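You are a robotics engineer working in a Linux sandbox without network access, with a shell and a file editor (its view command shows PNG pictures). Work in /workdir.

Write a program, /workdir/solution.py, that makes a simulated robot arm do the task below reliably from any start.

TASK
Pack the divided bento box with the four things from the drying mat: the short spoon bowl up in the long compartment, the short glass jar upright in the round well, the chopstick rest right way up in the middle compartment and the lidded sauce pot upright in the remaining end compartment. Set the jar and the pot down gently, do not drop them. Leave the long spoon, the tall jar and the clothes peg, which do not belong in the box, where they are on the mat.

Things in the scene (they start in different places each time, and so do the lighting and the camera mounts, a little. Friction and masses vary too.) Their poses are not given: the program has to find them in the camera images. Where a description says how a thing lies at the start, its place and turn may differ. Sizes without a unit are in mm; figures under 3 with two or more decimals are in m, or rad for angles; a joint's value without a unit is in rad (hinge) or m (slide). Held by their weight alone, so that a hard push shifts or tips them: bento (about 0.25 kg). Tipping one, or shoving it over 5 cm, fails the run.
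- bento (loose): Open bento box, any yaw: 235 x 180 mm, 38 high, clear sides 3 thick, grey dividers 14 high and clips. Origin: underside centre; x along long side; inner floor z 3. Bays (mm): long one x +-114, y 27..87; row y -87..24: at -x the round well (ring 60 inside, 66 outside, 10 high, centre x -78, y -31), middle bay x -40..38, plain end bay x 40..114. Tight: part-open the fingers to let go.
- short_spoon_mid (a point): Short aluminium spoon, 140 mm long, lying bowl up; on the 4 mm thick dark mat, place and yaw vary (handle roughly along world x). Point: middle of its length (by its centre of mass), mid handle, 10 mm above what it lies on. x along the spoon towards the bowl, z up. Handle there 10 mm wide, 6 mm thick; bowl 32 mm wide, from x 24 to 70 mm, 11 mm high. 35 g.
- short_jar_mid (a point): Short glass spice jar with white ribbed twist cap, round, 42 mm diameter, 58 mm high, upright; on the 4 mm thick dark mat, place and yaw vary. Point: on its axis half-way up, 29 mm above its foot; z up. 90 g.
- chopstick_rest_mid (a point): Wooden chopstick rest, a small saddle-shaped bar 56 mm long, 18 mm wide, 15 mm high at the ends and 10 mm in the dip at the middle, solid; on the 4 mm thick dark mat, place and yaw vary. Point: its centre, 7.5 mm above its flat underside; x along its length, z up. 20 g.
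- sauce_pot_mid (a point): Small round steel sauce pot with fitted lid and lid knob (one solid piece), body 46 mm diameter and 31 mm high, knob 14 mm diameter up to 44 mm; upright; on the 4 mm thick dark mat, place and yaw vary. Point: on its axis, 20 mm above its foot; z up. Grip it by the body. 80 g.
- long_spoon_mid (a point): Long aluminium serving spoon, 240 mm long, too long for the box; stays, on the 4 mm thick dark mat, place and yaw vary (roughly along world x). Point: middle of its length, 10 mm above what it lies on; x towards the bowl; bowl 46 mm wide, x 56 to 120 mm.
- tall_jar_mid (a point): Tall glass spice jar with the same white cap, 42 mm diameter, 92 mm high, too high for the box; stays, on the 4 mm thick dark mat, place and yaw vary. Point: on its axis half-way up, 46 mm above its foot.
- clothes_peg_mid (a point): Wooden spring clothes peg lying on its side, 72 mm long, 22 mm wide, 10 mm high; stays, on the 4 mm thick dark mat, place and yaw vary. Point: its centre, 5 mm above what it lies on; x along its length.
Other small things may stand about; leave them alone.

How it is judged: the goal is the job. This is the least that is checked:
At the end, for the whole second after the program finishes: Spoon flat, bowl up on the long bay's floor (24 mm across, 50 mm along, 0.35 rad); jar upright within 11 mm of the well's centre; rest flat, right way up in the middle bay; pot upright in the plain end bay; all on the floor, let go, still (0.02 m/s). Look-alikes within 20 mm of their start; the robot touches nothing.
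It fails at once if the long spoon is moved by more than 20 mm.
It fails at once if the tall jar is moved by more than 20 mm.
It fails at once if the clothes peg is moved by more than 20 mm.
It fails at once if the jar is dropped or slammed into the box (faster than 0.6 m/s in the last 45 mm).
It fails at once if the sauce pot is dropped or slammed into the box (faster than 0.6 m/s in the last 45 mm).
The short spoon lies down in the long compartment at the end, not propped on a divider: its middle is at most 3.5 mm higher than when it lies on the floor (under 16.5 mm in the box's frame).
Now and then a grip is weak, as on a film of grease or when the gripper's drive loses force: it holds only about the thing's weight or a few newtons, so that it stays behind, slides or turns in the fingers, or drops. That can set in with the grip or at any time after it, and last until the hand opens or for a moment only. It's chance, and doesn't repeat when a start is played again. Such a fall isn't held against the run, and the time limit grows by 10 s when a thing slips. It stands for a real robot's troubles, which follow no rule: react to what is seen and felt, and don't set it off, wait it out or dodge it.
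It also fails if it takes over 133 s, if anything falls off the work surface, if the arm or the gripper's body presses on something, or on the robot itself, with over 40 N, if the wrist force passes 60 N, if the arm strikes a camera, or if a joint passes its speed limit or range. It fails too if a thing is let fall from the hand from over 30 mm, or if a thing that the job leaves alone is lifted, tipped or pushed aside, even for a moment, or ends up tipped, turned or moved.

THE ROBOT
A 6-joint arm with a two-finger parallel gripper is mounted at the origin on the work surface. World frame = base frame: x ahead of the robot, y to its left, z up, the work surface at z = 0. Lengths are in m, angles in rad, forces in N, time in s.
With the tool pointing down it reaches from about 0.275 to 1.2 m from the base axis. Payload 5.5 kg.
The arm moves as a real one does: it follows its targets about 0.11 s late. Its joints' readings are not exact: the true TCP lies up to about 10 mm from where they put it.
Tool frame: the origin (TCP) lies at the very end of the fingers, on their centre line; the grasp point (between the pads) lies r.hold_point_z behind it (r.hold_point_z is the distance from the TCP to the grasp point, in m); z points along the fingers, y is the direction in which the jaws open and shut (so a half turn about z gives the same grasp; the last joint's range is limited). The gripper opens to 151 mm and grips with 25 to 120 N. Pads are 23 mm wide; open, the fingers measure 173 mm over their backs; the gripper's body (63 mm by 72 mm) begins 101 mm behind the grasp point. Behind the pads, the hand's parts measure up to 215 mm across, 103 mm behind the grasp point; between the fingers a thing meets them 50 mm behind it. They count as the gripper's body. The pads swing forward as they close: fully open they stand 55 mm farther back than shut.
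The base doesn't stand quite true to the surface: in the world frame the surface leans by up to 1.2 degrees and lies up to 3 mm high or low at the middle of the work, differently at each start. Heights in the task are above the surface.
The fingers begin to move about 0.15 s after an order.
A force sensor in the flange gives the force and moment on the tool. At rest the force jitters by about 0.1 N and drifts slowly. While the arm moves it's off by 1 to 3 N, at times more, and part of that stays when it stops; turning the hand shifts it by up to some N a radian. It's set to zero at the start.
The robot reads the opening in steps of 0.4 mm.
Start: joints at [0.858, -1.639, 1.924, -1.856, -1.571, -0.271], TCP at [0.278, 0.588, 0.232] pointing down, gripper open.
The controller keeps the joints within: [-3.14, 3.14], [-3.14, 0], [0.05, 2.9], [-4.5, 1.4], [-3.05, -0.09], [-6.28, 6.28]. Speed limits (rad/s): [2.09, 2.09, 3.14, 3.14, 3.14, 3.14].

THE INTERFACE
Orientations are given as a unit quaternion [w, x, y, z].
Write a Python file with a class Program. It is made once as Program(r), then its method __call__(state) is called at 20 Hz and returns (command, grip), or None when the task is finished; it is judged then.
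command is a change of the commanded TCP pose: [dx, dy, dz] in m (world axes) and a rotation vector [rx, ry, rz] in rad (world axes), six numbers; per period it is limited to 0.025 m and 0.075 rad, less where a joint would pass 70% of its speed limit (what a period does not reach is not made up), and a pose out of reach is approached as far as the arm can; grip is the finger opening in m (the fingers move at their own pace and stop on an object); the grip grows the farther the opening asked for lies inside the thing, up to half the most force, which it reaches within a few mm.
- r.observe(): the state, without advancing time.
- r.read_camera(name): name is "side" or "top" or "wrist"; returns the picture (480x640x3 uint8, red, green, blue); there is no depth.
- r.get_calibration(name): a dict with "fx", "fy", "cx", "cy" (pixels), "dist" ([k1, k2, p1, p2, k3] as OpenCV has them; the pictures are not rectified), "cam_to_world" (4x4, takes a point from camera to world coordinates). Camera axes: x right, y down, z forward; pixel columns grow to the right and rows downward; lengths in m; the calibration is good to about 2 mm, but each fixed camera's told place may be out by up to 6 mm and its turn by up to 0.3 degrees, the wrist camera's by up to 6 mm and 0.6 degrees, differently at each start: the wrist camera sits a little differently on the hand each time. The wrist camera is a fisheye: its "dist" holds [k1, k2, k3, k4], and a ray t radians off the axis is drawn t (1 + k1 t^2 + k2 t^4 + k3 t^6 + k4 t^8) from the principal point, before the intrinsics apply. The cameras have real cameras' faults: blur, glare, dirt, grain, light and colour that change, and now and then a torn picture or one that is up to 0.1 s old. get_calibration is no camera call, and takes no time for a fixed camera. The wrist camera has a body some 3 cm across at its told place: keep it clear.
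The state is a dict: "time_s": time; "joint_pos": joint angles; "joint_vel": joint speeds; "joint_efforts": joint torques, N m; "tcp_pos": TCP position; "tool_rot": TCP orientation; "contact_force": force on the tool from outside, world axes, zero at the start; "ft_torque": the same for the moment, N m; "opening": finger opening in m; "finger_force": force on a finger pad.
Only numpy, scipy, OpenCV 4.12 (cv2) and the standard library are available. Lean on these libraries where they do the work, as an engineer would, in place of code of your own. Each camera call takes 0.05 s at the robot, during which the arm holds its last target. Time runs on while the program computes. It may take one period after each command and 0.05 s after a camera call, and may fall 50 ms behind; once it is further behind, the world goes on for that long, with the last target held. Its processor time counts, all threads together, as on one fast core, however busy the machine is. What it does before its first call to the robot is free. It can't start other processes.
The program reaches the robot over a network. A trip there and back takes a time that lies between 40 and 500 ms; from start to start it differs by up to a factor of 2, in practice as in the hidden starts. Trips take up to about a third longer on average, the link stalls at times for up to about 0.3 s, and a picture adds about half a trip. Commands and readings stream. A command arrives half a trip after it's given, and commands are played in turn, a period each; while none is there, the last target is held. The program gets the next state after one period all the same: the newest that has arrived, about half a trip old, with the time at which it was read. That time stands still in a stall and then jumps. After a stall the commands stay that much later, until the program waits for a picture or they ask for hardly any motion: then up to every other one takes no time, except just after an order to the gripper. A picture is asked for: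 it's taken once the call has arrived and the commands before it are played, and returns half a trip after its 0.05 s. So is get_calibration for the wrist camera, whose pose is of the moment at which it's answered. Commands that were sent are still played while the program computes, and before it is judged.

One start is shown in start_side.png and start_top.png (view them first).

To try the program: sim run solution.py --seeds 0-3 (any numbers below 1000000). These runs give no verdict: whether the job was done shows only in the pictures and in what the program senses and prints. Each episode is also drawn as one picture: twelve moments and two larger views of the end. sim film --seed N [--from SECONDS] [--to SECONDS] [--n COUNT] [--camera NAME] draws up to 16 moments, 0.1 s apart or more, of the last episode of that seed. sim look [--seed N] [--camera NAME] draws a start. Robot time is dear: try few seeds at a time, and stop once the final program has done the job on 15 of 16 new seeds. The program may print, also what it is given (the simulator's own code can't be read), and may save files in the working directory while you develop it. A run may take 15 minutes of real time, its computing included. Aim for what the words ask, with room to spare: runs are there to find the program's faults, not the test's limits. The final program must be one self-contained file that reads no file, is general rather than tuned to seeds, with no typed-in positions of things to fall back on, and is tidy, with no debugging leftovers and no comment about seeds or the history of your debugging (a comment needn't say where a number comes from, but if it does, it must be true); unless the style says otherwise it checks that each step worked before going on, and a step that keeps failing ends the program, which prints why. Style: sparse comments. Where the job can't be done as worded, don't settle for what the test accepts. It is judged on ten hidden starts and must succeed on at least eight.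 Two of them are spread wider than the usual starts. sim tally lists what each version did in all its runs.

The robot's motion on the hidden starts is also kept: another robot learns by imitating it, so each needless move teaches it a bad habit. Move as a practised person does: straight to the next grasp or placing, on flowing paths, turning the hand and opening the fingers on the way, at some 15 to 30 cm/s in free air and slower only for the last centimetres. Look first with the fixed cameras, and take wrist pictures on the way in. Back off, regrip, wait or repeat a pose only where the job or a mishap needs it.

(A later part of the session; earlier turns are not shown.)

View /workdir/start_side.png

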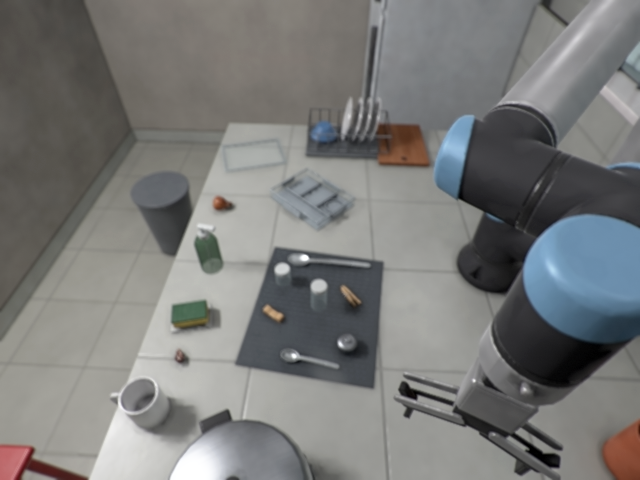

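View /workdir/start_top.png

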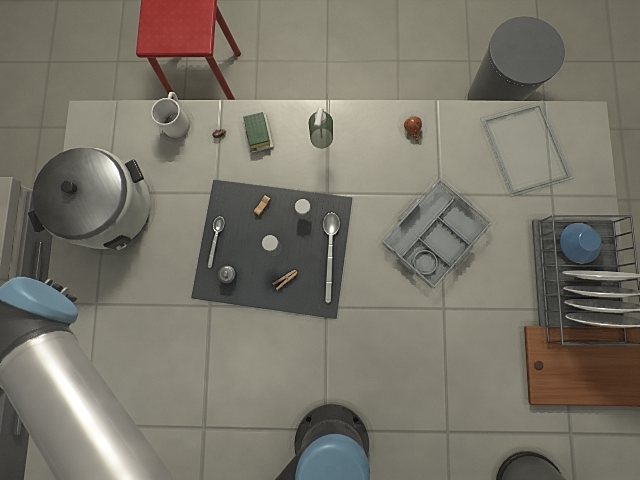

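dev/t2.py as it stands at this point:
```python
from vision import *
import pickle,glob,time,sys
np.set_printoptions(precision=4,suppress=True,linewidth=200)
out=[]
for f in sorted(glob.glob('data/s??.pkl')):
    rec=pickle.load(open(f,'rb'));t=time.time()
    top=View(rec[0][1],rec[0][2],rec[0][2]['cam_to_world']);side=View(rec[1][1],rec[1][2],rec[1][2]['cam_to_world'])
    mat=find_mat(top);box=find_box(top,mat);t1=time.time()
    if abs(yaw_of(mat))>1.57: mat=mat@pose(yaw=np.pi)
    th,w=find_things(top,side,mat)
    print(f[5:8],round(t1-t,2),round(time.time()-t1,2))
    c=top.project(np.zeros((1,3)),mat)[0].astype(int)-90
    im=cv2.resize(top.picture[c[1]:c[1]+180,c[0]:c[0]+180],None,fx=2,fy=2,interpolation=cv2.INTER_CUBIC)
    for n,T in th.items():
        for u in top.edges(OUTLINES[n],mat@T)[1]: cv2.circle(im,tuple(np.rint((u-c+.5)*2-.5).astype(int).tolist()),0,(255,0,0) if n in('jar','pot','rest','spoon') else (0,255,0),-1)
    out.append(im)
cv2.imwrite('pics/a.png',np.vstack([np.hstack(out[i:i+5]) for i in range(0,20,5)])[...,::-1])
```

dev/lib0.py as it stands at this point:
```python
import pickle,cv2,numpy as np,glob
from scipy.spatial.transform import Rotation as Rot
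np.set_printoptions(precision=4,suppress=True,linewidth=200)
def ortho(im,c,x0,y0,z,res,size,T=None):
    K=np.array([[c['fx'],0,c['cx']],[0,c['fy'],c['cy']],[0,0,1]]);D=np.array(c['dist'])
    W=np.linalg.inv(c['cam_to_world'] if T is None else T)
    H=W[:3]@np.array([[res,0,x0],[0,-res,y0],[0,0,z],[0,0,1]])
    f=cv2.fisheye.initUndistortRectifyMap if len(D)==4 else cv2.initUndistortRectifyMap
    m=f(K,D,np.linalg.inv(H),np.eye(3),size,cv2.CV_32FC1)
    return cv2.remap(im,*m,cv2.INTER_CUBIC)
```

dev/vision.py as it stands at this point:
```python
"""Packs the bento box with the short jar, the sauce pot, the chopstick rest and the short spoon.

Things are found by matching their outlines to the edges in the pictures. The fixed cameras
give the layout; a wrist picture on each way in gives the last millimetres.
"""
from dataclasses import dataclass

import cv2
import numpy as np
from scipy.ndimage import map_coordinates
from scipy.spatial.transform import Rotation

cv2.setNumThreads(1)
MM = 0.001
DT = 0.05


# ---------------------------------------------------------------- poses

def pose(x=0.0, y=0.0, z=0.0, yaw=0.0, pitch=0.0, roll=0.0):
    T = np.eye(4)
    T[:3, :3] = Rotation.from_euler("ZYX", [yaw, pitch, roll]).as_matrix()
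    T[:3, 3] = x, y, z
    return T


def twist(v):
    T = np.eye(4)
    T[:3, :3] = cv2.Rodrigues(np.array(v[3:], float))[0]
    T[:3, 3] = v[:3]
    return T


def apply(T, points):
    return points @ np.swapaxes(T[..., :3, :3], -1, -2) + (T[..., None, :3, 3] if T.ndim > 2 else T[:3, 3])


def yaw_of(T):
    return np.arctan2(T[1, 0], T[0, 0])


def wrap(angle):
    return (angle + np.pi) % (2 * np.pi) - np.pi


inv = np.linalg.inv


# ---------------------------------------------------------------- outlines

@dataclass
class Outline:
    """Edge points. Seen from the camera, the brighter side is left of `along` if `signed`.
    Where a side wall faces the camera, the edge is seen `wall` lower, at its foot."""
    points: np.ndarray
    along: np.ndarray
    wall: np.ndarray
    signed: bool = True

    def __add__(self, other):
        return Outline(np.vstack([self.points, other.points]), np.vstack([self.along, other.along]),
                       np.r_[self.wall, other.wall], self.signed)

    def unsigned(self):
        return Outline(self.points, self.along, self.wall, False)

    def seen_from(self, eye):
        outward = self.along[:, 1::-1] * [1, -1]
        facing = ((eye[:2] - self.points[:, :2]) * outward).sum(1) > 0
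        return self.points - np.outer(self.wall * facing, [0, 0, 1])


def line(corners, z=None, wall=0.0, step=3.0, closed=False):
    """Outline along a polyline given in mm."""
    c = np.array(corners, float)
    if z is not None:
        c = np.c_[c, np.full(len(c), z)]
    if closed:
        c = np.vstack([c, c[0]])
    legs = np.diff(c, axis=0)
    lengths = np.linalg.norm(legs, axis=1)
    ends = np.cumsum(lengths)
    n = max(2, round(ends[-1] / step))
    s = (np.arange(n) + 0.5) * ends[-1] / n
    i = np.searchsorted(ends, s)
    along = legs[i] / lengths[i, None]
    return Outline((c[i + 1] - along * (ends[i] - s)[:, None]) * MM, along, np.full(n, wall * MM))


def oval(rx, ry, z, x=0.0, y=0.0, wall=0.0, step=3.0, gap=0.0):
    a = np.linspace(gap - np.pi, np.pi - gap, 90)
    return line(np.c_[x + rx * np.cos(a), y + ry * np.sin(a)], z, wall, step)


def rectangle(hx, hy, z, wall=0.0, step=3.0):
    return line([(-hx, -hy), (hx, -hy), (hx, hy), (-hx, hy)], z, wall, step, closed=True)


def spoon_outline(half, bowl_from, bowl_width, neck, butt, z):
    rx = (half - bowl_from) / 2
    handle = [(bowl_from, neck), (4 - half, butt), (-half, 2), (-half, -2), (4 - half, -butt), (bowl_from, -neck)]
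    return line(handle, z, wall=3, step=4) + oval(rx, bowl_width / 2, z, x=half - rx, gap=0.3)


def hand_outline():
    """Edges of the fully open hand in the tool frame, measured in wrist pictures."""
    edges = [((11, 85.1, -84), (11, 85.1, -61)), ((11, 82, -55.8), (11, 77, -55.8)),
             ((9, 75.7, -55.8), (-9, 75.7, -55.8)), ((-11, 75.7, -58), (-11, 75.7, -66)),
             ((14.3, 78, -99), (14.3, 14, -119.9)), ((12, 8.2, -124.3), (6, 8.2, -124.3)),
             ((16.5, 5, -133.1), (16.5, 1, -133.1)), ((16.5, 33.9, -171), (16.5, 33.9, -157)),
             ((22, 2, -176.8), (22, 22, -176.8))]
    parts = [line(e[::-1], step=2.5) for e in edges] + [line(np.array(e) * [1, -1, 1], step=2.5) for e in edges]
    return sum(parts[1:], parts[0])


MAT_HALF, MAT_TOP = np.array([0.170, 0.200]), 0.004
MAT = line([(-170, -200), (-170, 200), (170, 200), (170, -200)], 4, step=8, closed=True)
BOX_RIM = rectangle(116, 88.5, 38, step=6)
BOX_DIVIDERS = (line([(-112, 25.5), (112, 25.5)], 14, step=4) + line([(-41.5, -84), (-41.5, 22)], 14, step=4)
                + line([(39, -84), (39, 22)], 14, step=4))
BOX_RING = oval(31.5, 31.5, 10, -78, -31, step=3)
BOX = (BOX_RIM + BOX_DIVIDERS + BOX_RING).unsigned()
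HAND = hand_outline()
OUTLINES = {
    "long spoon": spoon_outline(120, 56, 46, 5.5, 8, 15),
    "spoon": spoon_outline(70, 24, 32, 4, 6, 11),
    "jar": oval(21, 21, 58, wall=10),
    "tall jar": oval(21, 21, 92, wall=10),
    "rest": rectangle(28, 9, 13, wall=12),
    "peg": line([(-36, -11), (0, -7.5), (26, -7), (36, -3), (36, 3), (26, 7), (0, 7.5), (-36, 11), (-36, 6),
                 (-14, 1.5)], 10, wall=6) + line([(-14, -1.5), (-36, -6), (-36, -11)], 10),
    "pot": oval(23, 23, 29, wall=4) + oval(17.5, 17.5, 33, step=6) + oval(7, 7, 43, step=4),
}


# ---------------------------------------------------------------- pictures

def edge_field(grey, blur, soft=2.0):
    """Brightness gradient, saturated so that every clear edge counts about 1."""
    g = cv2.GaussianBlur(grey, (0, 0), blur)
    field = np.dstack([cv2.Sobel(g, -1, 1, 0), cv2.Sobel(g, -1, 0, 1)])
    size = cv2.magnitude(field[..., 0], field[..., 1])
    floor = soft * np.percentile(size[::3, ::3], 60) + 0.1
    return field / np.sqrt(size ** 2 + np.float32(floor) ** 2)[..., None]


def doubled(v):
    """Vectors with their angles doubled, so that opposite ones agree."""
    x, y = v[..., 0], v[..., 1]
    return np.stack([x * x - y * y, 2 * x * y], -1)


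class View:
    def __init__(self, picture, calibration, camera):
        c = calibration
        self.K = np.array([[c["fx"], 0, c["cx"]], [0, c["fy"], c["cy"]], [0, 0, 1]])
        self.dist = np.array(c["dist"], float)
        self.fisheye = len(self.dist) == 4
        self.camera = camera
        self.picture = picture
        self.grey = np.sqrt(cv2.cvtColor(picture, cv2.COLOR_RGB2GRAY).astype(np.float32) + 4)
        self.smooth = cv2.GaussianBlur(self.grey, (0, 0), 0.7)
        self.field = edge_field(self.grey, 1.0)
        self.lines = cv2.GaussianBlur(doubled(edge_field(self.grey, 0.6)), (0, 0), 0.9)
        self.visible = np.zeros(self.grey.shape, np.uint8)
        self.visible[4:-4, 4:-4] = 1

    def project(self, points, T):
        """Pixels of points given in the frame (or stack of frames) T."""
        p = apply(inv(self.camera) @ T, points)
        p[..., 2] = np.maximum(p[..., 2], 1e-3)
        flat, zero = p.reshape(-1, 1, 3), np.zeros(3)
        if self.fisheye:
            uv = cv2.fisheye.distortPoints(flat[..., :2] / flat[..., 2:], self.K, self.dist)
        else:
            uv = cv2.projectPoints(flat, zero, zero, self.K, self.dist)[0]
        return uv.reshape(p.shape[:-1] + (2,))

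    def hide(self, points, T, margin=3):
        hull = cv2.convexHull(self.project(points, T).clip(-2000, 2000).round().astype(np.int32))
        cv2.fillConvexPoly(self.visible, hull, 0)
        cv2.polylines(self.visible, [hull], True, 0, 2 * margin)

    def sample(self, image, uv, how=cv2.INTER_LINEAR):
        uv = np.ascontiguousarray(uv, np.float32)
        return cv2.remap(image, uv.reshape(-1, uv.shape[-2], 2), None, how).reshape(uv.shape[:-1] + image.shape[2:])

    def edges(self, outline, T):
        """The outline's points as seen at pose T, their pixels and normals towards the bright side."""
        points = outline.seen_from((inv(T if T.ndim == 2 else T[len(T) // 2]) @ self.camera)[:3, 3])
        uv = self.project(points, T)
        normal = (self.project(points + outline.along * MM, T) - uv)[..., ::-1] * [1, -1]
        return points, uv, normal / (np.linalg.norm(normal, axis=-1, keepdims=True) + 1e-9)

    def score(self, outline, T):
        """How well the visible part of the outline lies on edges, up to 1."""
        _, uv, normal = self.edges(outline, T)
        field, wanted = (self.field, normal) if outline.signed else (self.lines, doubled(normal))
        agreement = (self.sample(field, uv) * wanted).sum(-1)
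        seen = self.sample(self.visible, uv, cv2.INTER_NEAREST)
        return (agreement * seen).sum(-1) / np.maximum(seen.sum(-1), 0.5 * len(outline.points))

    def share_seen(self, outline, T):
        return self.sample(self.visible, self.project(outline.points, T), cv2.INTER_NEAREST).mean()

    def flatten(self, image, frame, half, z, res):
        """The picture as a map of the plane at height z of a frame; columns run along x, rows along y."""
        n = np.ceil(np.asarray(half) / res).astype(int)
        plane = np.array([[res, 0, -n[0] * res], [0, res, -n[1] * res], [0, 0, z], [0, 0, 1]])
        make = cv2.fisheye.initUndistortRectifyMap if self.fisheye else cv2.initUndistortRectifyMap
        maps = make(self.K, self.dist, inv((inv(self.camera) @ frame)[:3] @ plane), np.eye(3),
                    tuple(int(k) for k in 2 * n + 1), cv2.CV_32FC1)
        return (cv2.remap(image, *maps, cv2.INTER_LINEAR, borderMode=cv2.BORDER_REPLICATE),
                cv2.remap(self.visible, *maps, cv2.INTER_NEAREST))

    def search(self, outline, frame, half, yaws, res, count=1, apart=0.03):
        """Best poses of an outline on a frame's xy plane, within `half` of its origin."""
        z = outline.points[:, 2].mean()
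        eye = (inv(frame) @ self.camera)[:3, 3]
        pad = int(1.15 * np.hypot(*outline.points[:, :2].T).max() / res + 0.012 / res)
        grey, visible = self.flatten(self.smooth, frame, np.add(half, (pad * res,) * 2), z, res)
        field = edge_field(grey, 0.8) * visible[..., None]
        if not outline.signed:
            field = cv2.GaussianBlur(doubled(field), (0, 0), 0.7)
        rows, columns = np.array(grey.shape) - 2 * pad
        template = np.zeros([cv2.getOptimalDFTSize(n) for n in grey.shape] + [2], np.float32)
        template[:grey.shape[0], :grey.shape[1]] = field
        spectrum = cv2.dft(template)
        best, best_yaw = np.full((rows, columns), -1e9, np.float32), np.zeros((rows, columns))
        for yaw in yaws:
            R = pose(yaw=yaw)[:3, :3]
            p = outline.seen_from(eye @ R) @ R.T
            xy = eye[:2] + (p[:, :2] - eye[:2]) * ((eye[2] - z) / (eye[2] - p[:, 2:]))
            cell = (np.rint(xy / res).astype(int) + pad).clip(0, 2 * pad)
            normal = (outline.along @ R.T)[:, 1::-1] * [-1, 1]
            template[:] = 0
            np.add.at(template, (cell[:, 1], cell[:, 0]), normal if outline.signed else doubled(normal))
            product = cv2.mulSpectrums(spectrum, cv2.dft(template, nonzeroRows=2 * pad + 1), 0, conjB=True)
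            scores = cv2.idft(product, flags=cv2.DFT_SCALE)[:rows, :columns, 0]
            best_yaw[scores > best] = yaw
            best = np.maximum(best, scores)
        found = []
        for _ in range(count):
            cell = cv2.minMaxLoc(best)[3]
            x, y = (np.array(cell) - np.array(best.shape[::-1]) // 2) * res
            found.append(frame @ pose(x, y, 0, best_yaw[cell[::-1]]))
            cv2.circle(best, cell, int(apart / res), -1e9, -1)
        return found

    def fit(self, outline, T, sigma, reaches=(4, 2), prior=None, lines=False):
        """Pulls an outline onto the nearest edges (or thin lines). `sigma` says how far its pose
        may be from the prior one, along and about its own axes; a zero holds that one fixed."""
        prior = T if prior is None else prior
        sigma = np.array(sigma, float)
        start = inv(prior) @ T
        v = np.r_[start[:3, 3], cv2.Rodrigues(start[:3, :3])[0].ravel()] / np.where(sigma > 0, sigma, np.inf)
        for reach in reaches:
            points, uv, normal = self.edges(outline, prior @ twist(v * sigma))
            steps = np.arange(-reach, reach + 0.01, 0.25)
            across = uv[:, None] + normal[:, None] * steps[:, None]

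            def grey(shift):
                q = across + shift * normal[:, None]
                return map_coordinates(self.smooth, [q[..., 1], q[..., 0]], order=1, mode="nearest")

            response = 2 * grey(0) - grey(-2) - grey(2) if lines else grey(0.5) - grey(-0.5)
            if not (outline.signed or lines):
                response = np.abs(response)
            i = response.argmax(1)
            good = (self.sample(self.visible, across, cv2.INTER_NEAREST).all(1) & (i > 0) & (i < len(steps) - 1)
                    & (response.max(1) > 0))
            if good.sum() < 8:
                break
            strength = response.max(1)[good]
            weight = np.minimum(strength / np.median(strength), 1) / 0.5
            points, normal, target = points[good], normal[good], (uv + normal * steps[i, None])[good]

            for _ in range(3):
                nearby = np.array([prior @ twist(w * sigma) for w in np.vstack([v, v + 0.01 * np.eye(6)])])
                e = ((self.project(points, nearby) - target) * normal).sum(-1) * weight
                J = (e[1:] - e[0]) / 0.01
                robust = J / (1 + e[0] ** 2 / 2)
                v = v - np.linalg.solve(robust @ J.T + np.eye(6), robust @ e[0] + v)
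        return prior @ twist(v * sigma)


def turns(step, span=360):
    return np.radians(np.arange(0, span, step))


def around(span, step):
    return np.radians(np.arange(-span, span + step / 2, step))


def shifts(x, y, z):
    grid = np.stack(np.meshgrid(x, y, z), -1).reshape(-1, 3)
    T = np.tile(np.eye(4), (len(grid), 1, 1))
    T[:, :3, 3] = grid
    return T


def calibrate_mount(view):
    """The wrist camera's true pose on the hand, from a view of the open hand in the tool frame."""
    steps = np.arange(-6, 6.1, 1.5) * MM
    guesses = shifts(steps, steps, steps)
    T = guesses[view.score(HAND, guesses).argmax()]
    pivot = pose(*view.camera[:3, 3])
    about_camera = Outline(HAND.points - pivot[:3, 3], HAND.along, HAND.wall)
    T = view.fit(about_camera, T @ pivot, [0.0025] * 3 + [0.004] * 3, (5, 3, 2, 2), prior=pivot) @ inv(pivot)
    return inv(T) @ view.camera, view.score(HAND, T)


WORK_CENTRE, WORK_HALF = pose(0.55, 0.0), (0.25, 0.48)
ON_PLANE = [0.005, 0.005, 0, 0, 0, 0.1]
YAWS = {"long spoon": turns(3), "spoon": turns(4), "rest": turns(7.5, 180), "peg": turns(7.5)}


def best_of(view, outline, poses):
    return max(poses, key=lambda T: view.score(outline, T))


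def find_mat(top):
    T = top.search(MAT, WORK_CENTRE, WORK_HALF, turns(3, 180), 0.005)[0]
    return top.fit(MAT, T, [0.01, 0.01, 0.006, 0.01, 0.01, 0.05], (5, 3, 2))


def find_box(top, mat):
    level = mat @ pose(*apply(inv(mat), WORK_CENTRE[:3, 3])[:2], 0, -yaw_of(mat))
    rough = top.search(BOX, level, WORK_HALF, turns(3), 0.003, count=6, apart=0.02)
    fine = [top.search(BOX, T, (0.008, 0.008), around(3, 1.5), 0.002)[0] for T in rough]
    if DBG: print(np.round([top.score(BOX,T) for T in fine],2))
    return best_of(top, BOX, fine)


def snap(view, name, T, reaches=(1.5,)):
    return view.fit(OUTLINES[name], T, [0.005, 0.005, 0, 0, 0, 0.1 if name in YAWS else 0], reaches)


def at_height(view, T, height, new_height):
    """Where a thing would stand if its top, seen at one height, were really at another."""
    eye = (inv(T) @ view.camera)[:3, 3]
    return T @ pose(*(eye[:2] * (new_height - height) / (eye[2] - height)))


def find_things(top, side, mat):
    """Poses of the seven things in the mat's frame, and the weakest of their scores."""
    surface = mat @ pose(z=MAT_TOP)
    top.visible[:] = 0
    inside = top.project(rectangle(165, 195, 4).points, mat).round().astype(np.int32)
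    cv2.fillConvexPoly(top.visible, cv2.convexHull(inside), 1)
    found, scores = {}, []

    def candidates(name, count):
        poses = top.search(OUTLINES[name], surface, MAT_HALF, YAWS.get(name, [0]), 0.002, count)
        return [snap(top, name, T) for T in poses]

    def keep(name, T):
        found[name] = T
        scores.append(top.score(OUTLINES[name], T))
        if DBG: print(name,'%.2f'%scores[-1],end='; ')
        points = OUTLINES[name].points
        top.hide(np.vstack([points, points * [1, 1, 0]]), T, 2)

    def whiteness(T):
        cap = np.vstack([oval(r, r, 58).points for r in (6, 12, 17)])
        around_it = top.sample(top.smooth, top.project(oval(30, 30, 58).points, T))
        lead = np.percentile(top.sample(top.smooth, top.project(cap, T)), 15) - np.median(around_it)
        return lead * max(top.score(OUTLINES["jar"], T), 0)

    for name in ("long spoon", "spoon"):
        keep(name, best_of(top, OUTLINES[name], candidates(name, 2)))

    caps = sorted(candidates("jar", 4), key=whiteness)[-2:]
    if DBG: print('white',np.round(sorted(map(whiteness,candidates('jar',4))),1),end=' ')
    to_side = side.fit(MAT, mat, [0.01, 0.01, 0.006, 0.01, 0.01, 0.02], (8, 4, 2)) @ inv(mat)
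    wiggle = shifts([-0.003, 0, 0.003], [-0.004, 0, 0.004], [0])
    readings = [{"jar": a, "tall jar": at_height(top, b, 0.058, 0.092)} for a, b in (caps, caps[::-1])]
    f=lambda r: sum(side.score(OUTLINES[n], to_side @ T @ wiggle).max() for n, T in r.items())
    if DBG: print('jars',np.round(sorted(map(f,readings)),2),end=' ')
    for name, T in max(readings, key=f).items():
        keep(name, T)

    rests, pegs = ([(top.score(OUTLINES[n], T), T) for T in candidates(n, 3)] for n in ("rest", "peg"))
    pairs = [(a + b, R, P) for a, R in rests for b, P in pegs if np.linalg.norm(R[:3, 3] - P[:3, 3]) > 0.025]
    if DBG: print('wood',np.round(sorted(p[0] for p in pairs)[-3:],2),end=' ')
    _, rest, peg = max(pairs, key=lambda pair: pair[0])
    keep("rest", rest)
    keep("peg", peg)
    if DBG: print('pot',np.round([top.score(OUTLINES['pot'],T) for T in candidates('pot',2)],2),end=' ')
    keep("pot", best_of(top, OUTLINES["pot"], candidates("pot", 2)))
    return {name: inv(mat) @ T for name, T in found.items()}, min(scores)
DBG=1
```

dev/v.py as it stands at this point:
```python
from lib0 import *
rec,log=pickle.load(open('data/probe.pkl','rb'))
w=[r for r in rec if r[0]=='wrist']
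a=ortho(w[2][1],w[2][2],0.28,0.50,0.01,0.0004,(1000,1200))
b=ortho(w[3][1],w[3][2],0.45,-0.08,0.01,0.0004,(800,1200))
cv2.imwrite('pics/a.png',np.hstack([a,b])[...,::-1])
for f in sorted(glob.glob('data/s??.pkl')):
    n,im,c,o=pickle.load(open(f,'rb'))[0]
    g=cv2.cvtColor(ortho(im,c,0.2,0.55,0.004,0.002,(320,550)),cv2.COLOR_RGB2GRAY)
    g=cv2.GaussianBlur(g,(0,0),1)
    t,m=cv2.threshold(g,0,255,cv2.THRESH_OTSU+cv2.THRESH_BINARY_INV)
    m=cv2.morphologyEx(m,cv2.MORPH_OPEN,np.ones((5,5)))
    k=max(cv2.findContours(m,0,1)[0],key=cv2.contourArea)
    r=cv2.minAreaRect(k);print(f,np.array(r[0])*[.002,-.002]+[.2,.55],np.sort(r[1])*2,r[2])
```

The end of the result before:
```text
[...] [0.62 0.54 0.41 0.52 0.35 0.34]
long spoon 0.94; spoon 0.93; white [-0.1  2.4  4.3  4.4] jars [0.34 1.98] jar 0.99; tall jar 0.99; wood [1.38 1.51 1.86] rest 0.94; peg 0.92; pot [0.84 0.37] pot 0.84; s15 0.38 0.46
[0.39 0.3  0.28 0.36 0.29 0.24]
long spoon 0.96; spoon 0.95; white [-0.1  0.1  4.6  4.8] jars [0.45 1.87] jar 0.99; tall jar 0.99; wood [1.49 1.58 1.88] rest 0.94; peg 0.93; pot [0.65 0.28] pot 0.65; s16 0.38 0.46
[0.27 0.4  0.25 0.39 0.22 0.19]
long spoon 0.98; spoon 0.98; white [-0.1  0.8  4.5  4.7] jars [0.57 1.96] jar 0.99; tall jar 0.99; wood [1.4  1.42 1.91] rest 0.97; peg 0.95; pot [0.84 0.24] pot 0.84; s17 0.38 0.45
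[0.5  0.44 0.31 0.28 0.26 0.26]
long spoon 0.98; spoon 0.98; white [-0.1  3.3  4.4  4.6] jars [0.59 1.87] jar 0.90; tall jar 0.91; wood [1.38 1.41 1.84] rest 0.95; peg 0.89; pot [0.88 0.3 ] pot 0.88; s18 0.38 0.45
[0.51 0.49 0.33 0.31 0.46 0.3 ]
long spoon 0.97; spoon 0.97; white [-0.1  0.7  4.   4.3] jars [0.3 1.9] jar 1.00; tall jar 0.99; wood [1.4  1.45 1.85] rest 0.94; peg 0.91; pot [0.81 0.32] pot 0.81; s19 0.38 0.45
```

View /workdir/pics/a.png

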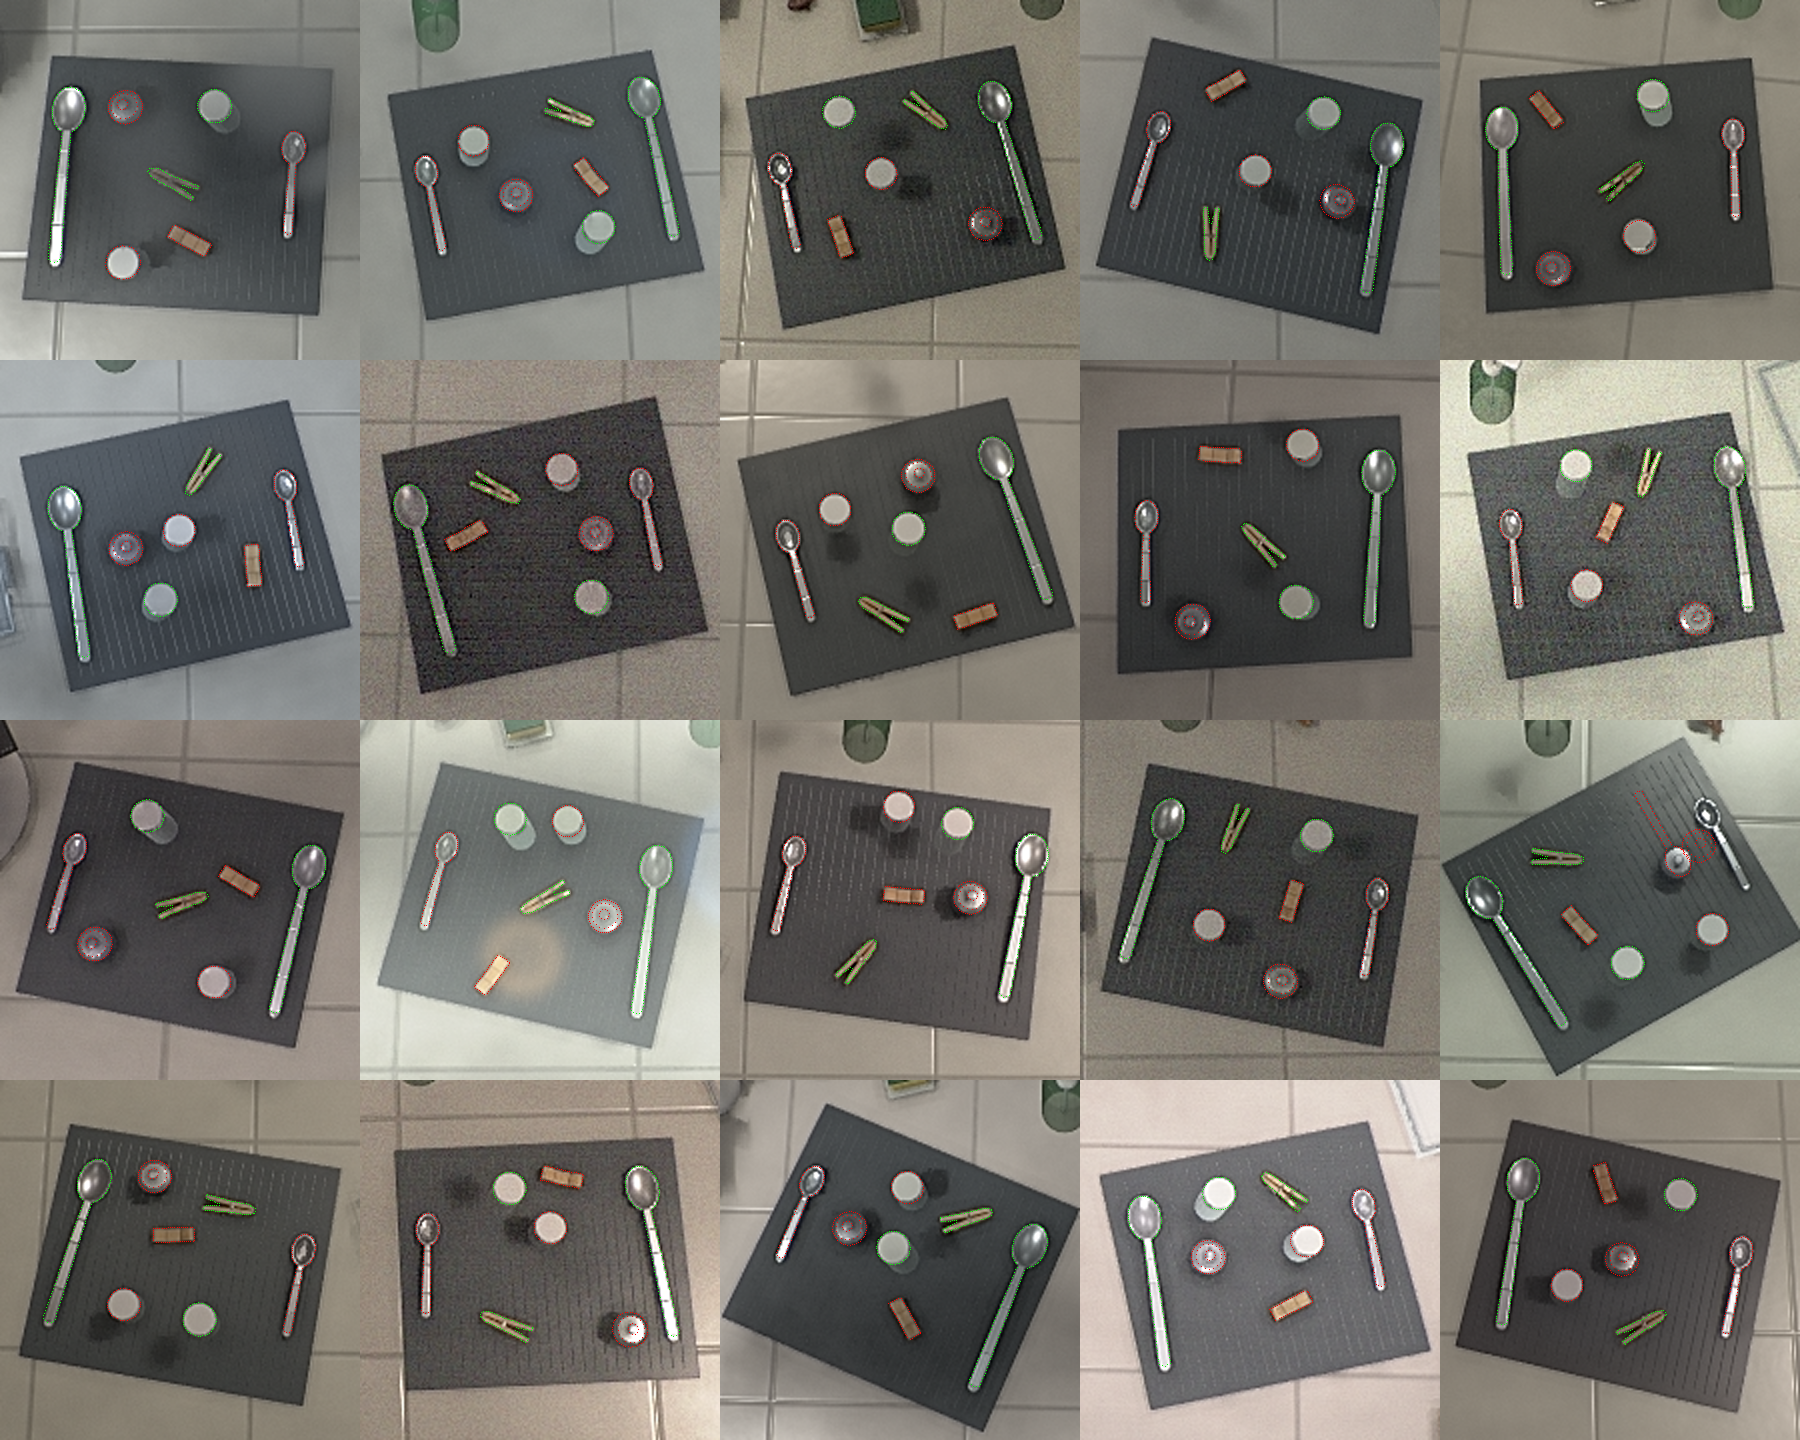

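```bash
cd /workdir; python3 - <<'E'
s=open('dev/vision.py').read()
s=s.replace("def edge_field(grey, blur, soft=2.0):","def edge_field(grey, blur, faint):").replace("floor = soft * np.percentile(size[::3, ::3], 60) + 0.1","floor = 2 * np.percentile(size[::3, ::3], 60) + faint")
s=s.replace("edge_field(self.grey, 1.0)","edge_field(self.grey, 1.0, 1.0)").replace("edge_field(self.grey, 0.6)","edge_field(self.grey, 0.6, 0.1)").replace("edge_field(grey, 0.8)","edge_field(grey, 0.8, 1.5 if outline.signed else 0.1)")
s=s.replace('''        lead = np.percentile(top.sample(top.smooth, top.project(cap, T)), 15) - np.median(around_it)
        return lead * max(top.score(OUTLINES["jar"], T), 0)''','''        on_it = top.sample(top.smooth, top.project(cap, T))
        lead = np.percentile(on_it, 15) - np.median(around_it) - 2 * on_it.std()
        return lead * max(top.score(OUTLINES["jar"], T), 0)''')
s=s.replace('"spoon": turns(4)','"spoon": turns(3)').replace("candidates(name, 2)))\n\n    caps","candidates(name, 3)))\n\n    caps")
open('dev/vision.py','w').write(s)
E
python3 dev/t2.py | grep -v '^\['
cat > dev/v.py <<'E'
from lib0 import *
o=[]
for k in (8,10):
  rec=pickle.load(open(f'data/s{k:02d}.pkl','rb'))
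  for i in (0,1,2):
    a=ortho(rec[i][1],rec[i][2],0.2,0.9,0.2,0.001,(600,600))
    for t in range(0,600,100): a[t,::4]=(255,0,0);a[::4,t]=(255,0,0)
    o.append(a)
cv2.imwrite('pics/a.png',np.vstack([np.hstack(o[:3]),np.hstack(o[3:])])[...,::-1])
E
python3 dev/v.py
```

View /workdir/pics/a.png

```text
long spoon 0.97; spoon 0.96; white [-0.8 -0.5  2.9  3.1] jars [0.54 1.92] jar 0.97; tall jar 0.97; wood [1.28 1.28 1.7 ] rest 0.94; peg 0.76; pot [0.77 0.17] pot 0.77; s00 0.4 0.5
long spoon 0.94; spoon 0.96; white [-1.   1.2  2.4  3.2] jars [0.49 1.77] jar 0.93; tall jar 0.87; wood [1.36 1.45 1.84] rest 0.93; peg 0.91; pot [0.81 0.15] pot 0.81; s01 0.39 0.5
long spoon 0.94; spoon 0.82; white [-0.9 -0.8  4.   4.1] jars [0.35 1.96] jar 0.97; tall jar 0.97; wood [1.38 1.45 1.84] rest 0.94; peg 0.90; pot [0.74 0.24] pot 0.74; s02 0.38 0.5
long spoon 0.95; spoon 0.93; white [-1.1 -0.1  4.2  4.2] jars [0.54 1.89] jar 0.98; tall jar 0.98; wood [1.42 1.52 1.85] rest 0.95; peg 0.90; pot [0.75 0.25] pot 0.75; s03 0.38 0.49
long spoon 0.97; spoon 0.97; white [0.6 0.8 3.6 4.2] jars [0.26 1.81] jar 0.97; tall jar 0.90; wood [1.29 1.34 1.78] rest 0.93; peg 0.85; pot [0.83 0.18] pot 0.83; s04 0.39 0.5
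long spoon 0.95; spoon 0.95; white [-1.3  0.5  3.8  4.7] jars [0.4 1.9] jar 0.98; tall jar 0.97; wood [1.41 1.44 1.84] rest 0.95; peg 0.89; pot [0.81 0.21] pot 0.81; s05 0.39 0.5
long spoon 0.96; spoon 0.96; white [-1.   1.7  3.7  4. ] jars [0.32 1.78] jar 0.88; tall jar 0.96; wood [1.35 1.42 1.83] rest 0.93; peg 0.90; pot [0.81 0.24] pot 0.81; s06 0.43 0.5
long spoon 0.96; spoon 0.95; white [-1.1 -1.   4.   4.6] jars [0.44 1.95] jar 0.98; tall jar 0.98; wood [1.38 1.55 1.88] rest 0.95; peg 0.93; pot [0.81 0.21] pot 0.81; s07 0.38 0.5
long spoon 0.96; spoon 0.97; white [-1.1  0.5  4.   4.2] jars [0.09 1.61] jar 0.97; tall jar 0.98; wood [1.34 1.37 1.87] rest 0.96; peg 0.92; pot [0.82 0.21] pot 0.82; s08 0.38 0.51
long spoon 0.94; spoon 0.94; white [-1.2  1.1  4.5  4.7] jars [0.3  1.89] jar 0.96; tall jar 0.97; wood [1.39 1.43 1.84] rest 0.94; peg 0.91; pot [0.71 0.26] pot 0.71; s09 0.41 0.52
long spoon 0.97; spoon 0.98; white [-0.4 -0.4  4.   4.2] jars [0.44 1.88] jar 0.98; tall jar 0.92; wood [1.35 1.5  1.85] rest 0.94; peg 0.91; pot [0.76 0.2 ] pot 0.76; s10 0.38 0.5
long spoon 0.96; spoon 0.95; white [0.5 1.1 2.5 2.8] jars [0.29 1.7 ] jar 0.83; tall jar 0.82; wood [1.3  1.49 1.81] rest 0.92; peg 0.89; pot [0.71 0.27] pot 0.71; s11 0.39 0.51
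long spoon 0.94; spoon 0.96; white [-1.3 -0.9  3.7  4.6] jars [-0.13  1.74] jar 0.97; tall jar 0.98; wood [1.39 1.42 1.8 ] rest 0.89; peg 0.91; pot [0.84 0.33] pot 0.84; s12 0.38 0.49
long spoon 0.95; spoon 0.95; white [-1.2  0.9  4.   4.1] jars [0.27 1.94] jar 0.98; tall jar 0.97; wood [1.36 1.48 1.83] rest 0.93; peg 0.89; pot [0.77 0.16] pot 0.77; s13 0.39 0.51
long spoon 0.91; spoon 0.63; white [-2.5 -2.  -0.5  3.4] jars [-0.04  1.1 ] jar 0.98; tall jar 0.26; wood [1.02 1.03 1.07] rest 0.61; peg 0.46; pot [0.69 0.37] pot 0.69; s14 0.38 0.49
long spoon 0.91; spoon 0.91; white [-0.8  0.5  4.   4.2] jars [0.25 1.94] jar 0.98; tall jar 0.98; wood [1.38 1.47 1.81] rest 0.91; peg 0.90; pot [0.81 0.27] pot 0.81; s15 0.38 0.5
long spoon 0.94; spoon 0.93; white [-3.  -0.9  4.   4.5] jars [0.32 1.8 ] jar 0.98; tall jar 0.98; wood [1.42 1.47 1.82] rest 0.92; peg 0.90; pot [0.62 0.22] pot 0.62; s16 0.38 0.49
long spoon 0.97; spoon 0.96; white [-1.5 -0.6  4.1  4.4] jars [0.5  1.92] jar 0.97; tall jar 0.98; wood [1.37 1.43 1.88] rest 0.95; peg 0.93; pot [0.78 0.19] pot 0.78; s17 0.38 0.51
long spoon 0.97; spoon 0.96; white [-1.   2.2  4.1  4.4] jars [0.5  1.77] jar 0.87; tall jar 0.89; wood [1.32 1.33 1.78] rest 0.93; peg 0.86; pot [0.83 0.2 ] pot 0.83; s18 0.39 0.51
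long spoon 0.96; spoon 0.95; white [-1.6 -0.8  3.6  4.1] jars [0.22 1.83] jar 0.99; tall jar 0.97; wood [1.35 1.4  1.78] rest 0.91; peg 0.87; pot [0.77 0.25] pot 0.77; s19 0.39 0.5
```

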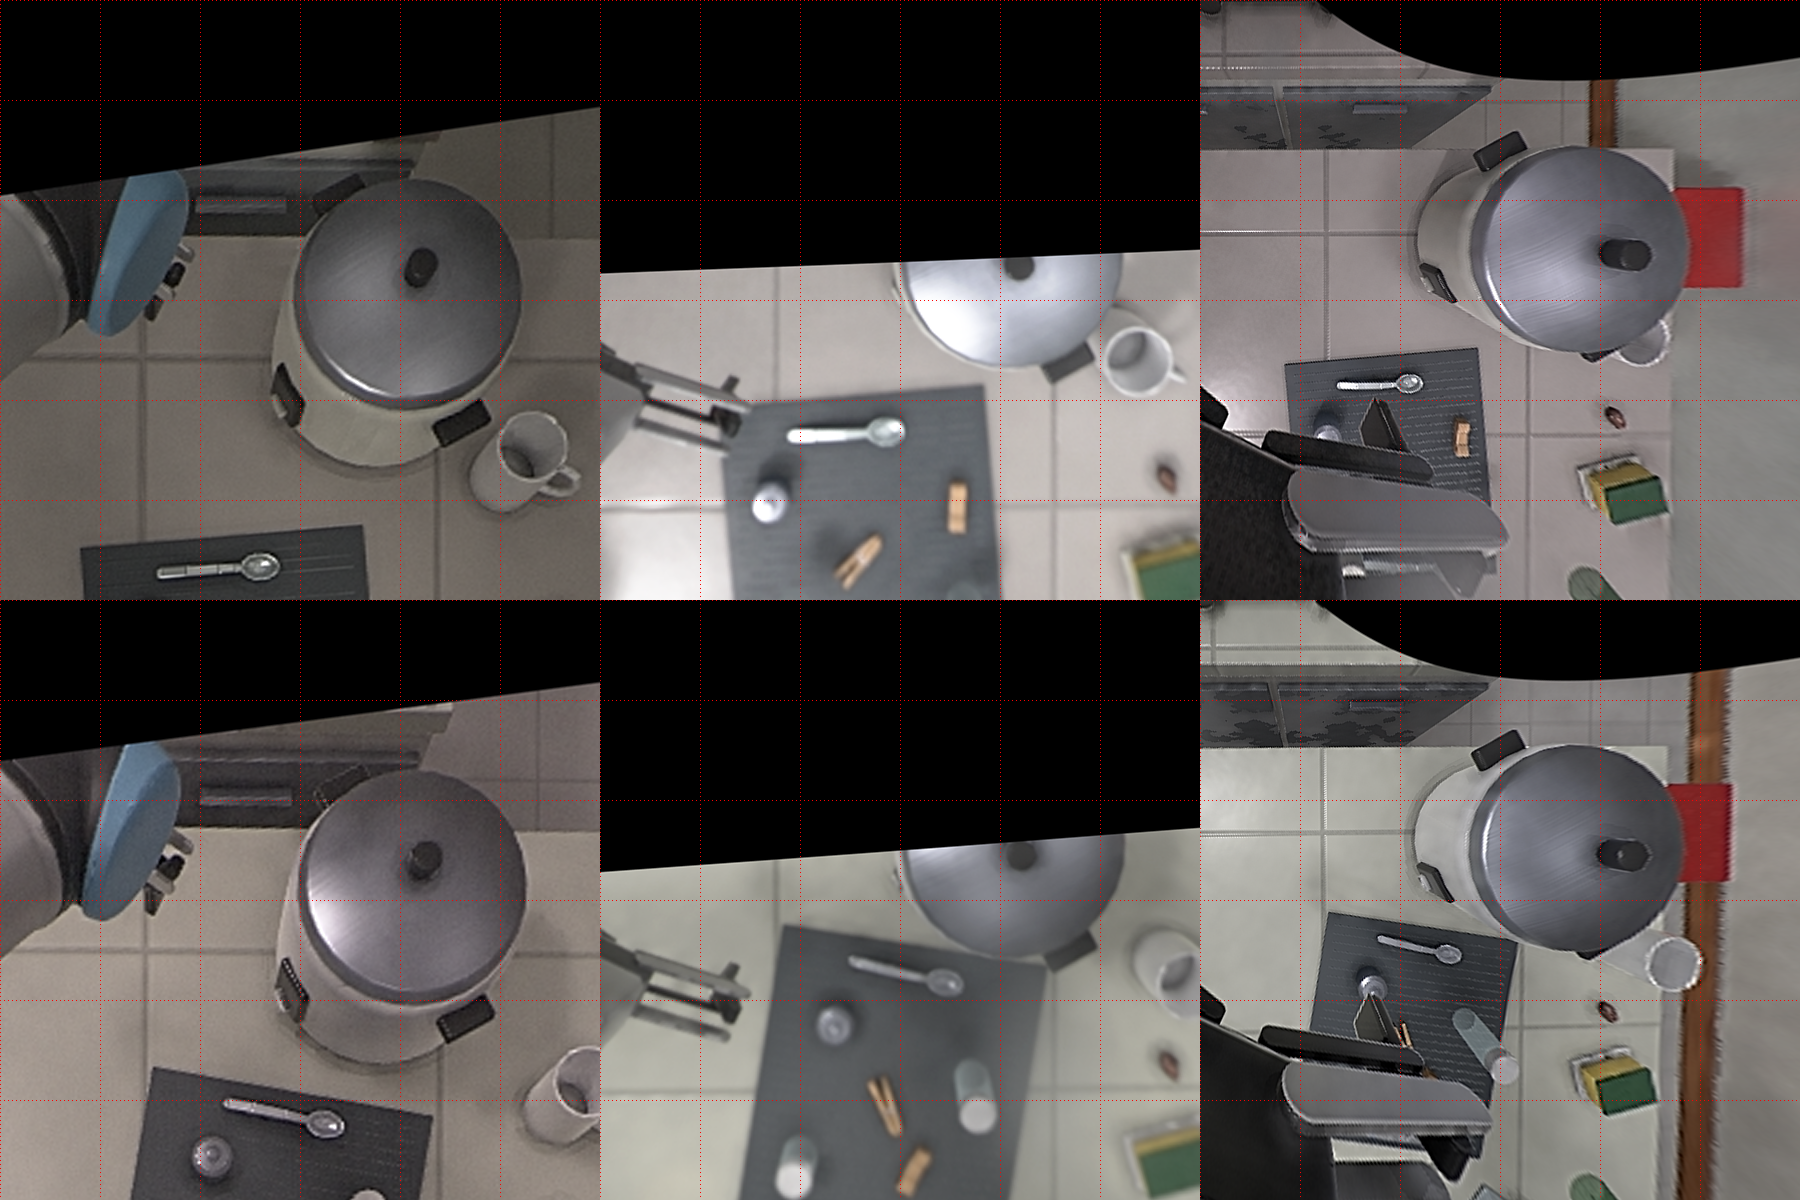

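```bash
cd /workdir; cat > dev/v.py <<'E'
from vision import *
import pickle
np.set_printoptions(precision=4,suppress=True,linewidth=200)
rec=pickle.load(open('data/s14.pkl','rb'))
top=View(rec[0][1],rec[0][2],rec[0][2]['cam_to_world']);mat=find_mat(top)
if abs(yaw_of(mat))>1.57: mat=mat@pose(yaw=np.pi)
o=OUTLINES['spoon']
for T in top.search(o,mat@pose(z=.004),MAT_HALF,turns(3),.002,4):
    print((inv(mat)@T)[:3,3],yaw_of(inv(mat)@T),top.score(o,T),top.score(o,snap(top,'spoon',T)))
g,v=top.flatten(top.smooth,mat,(.25,.28),.014,.002);f=edge_field(g,.8,1.5)
cv2.imwrite('pics/a.png',cv2.resize(np.hstack([g*15,f[...,0]*127+127,f[...,1]*127+127]),None,fx=2.3,fy=2.3))
E
python3 dev/v.py
```

View /workdir/pics/a.png

```text
[0.036 0.166 0.004] 0.10471975511965978 0.8186420858230438 0.7948879445565908
[-0.004 -0.168  0.004] -0.1047197551196598 0.6217225545296606 0.6136298667270068
[-0.036  0.158  0.004] -8.520478669261947e-17 0.6244734685312133 0.6316948517507468
[-0.004  0.16   0.004] -3.0368728984701336 0.6320423395557281 0.6343089081037756
[ WARN:0@0.443] global loadsave.cpp:1063 imwrite_ Unsupported depth image for selected encoder is fallbacked to CV_8U.
```

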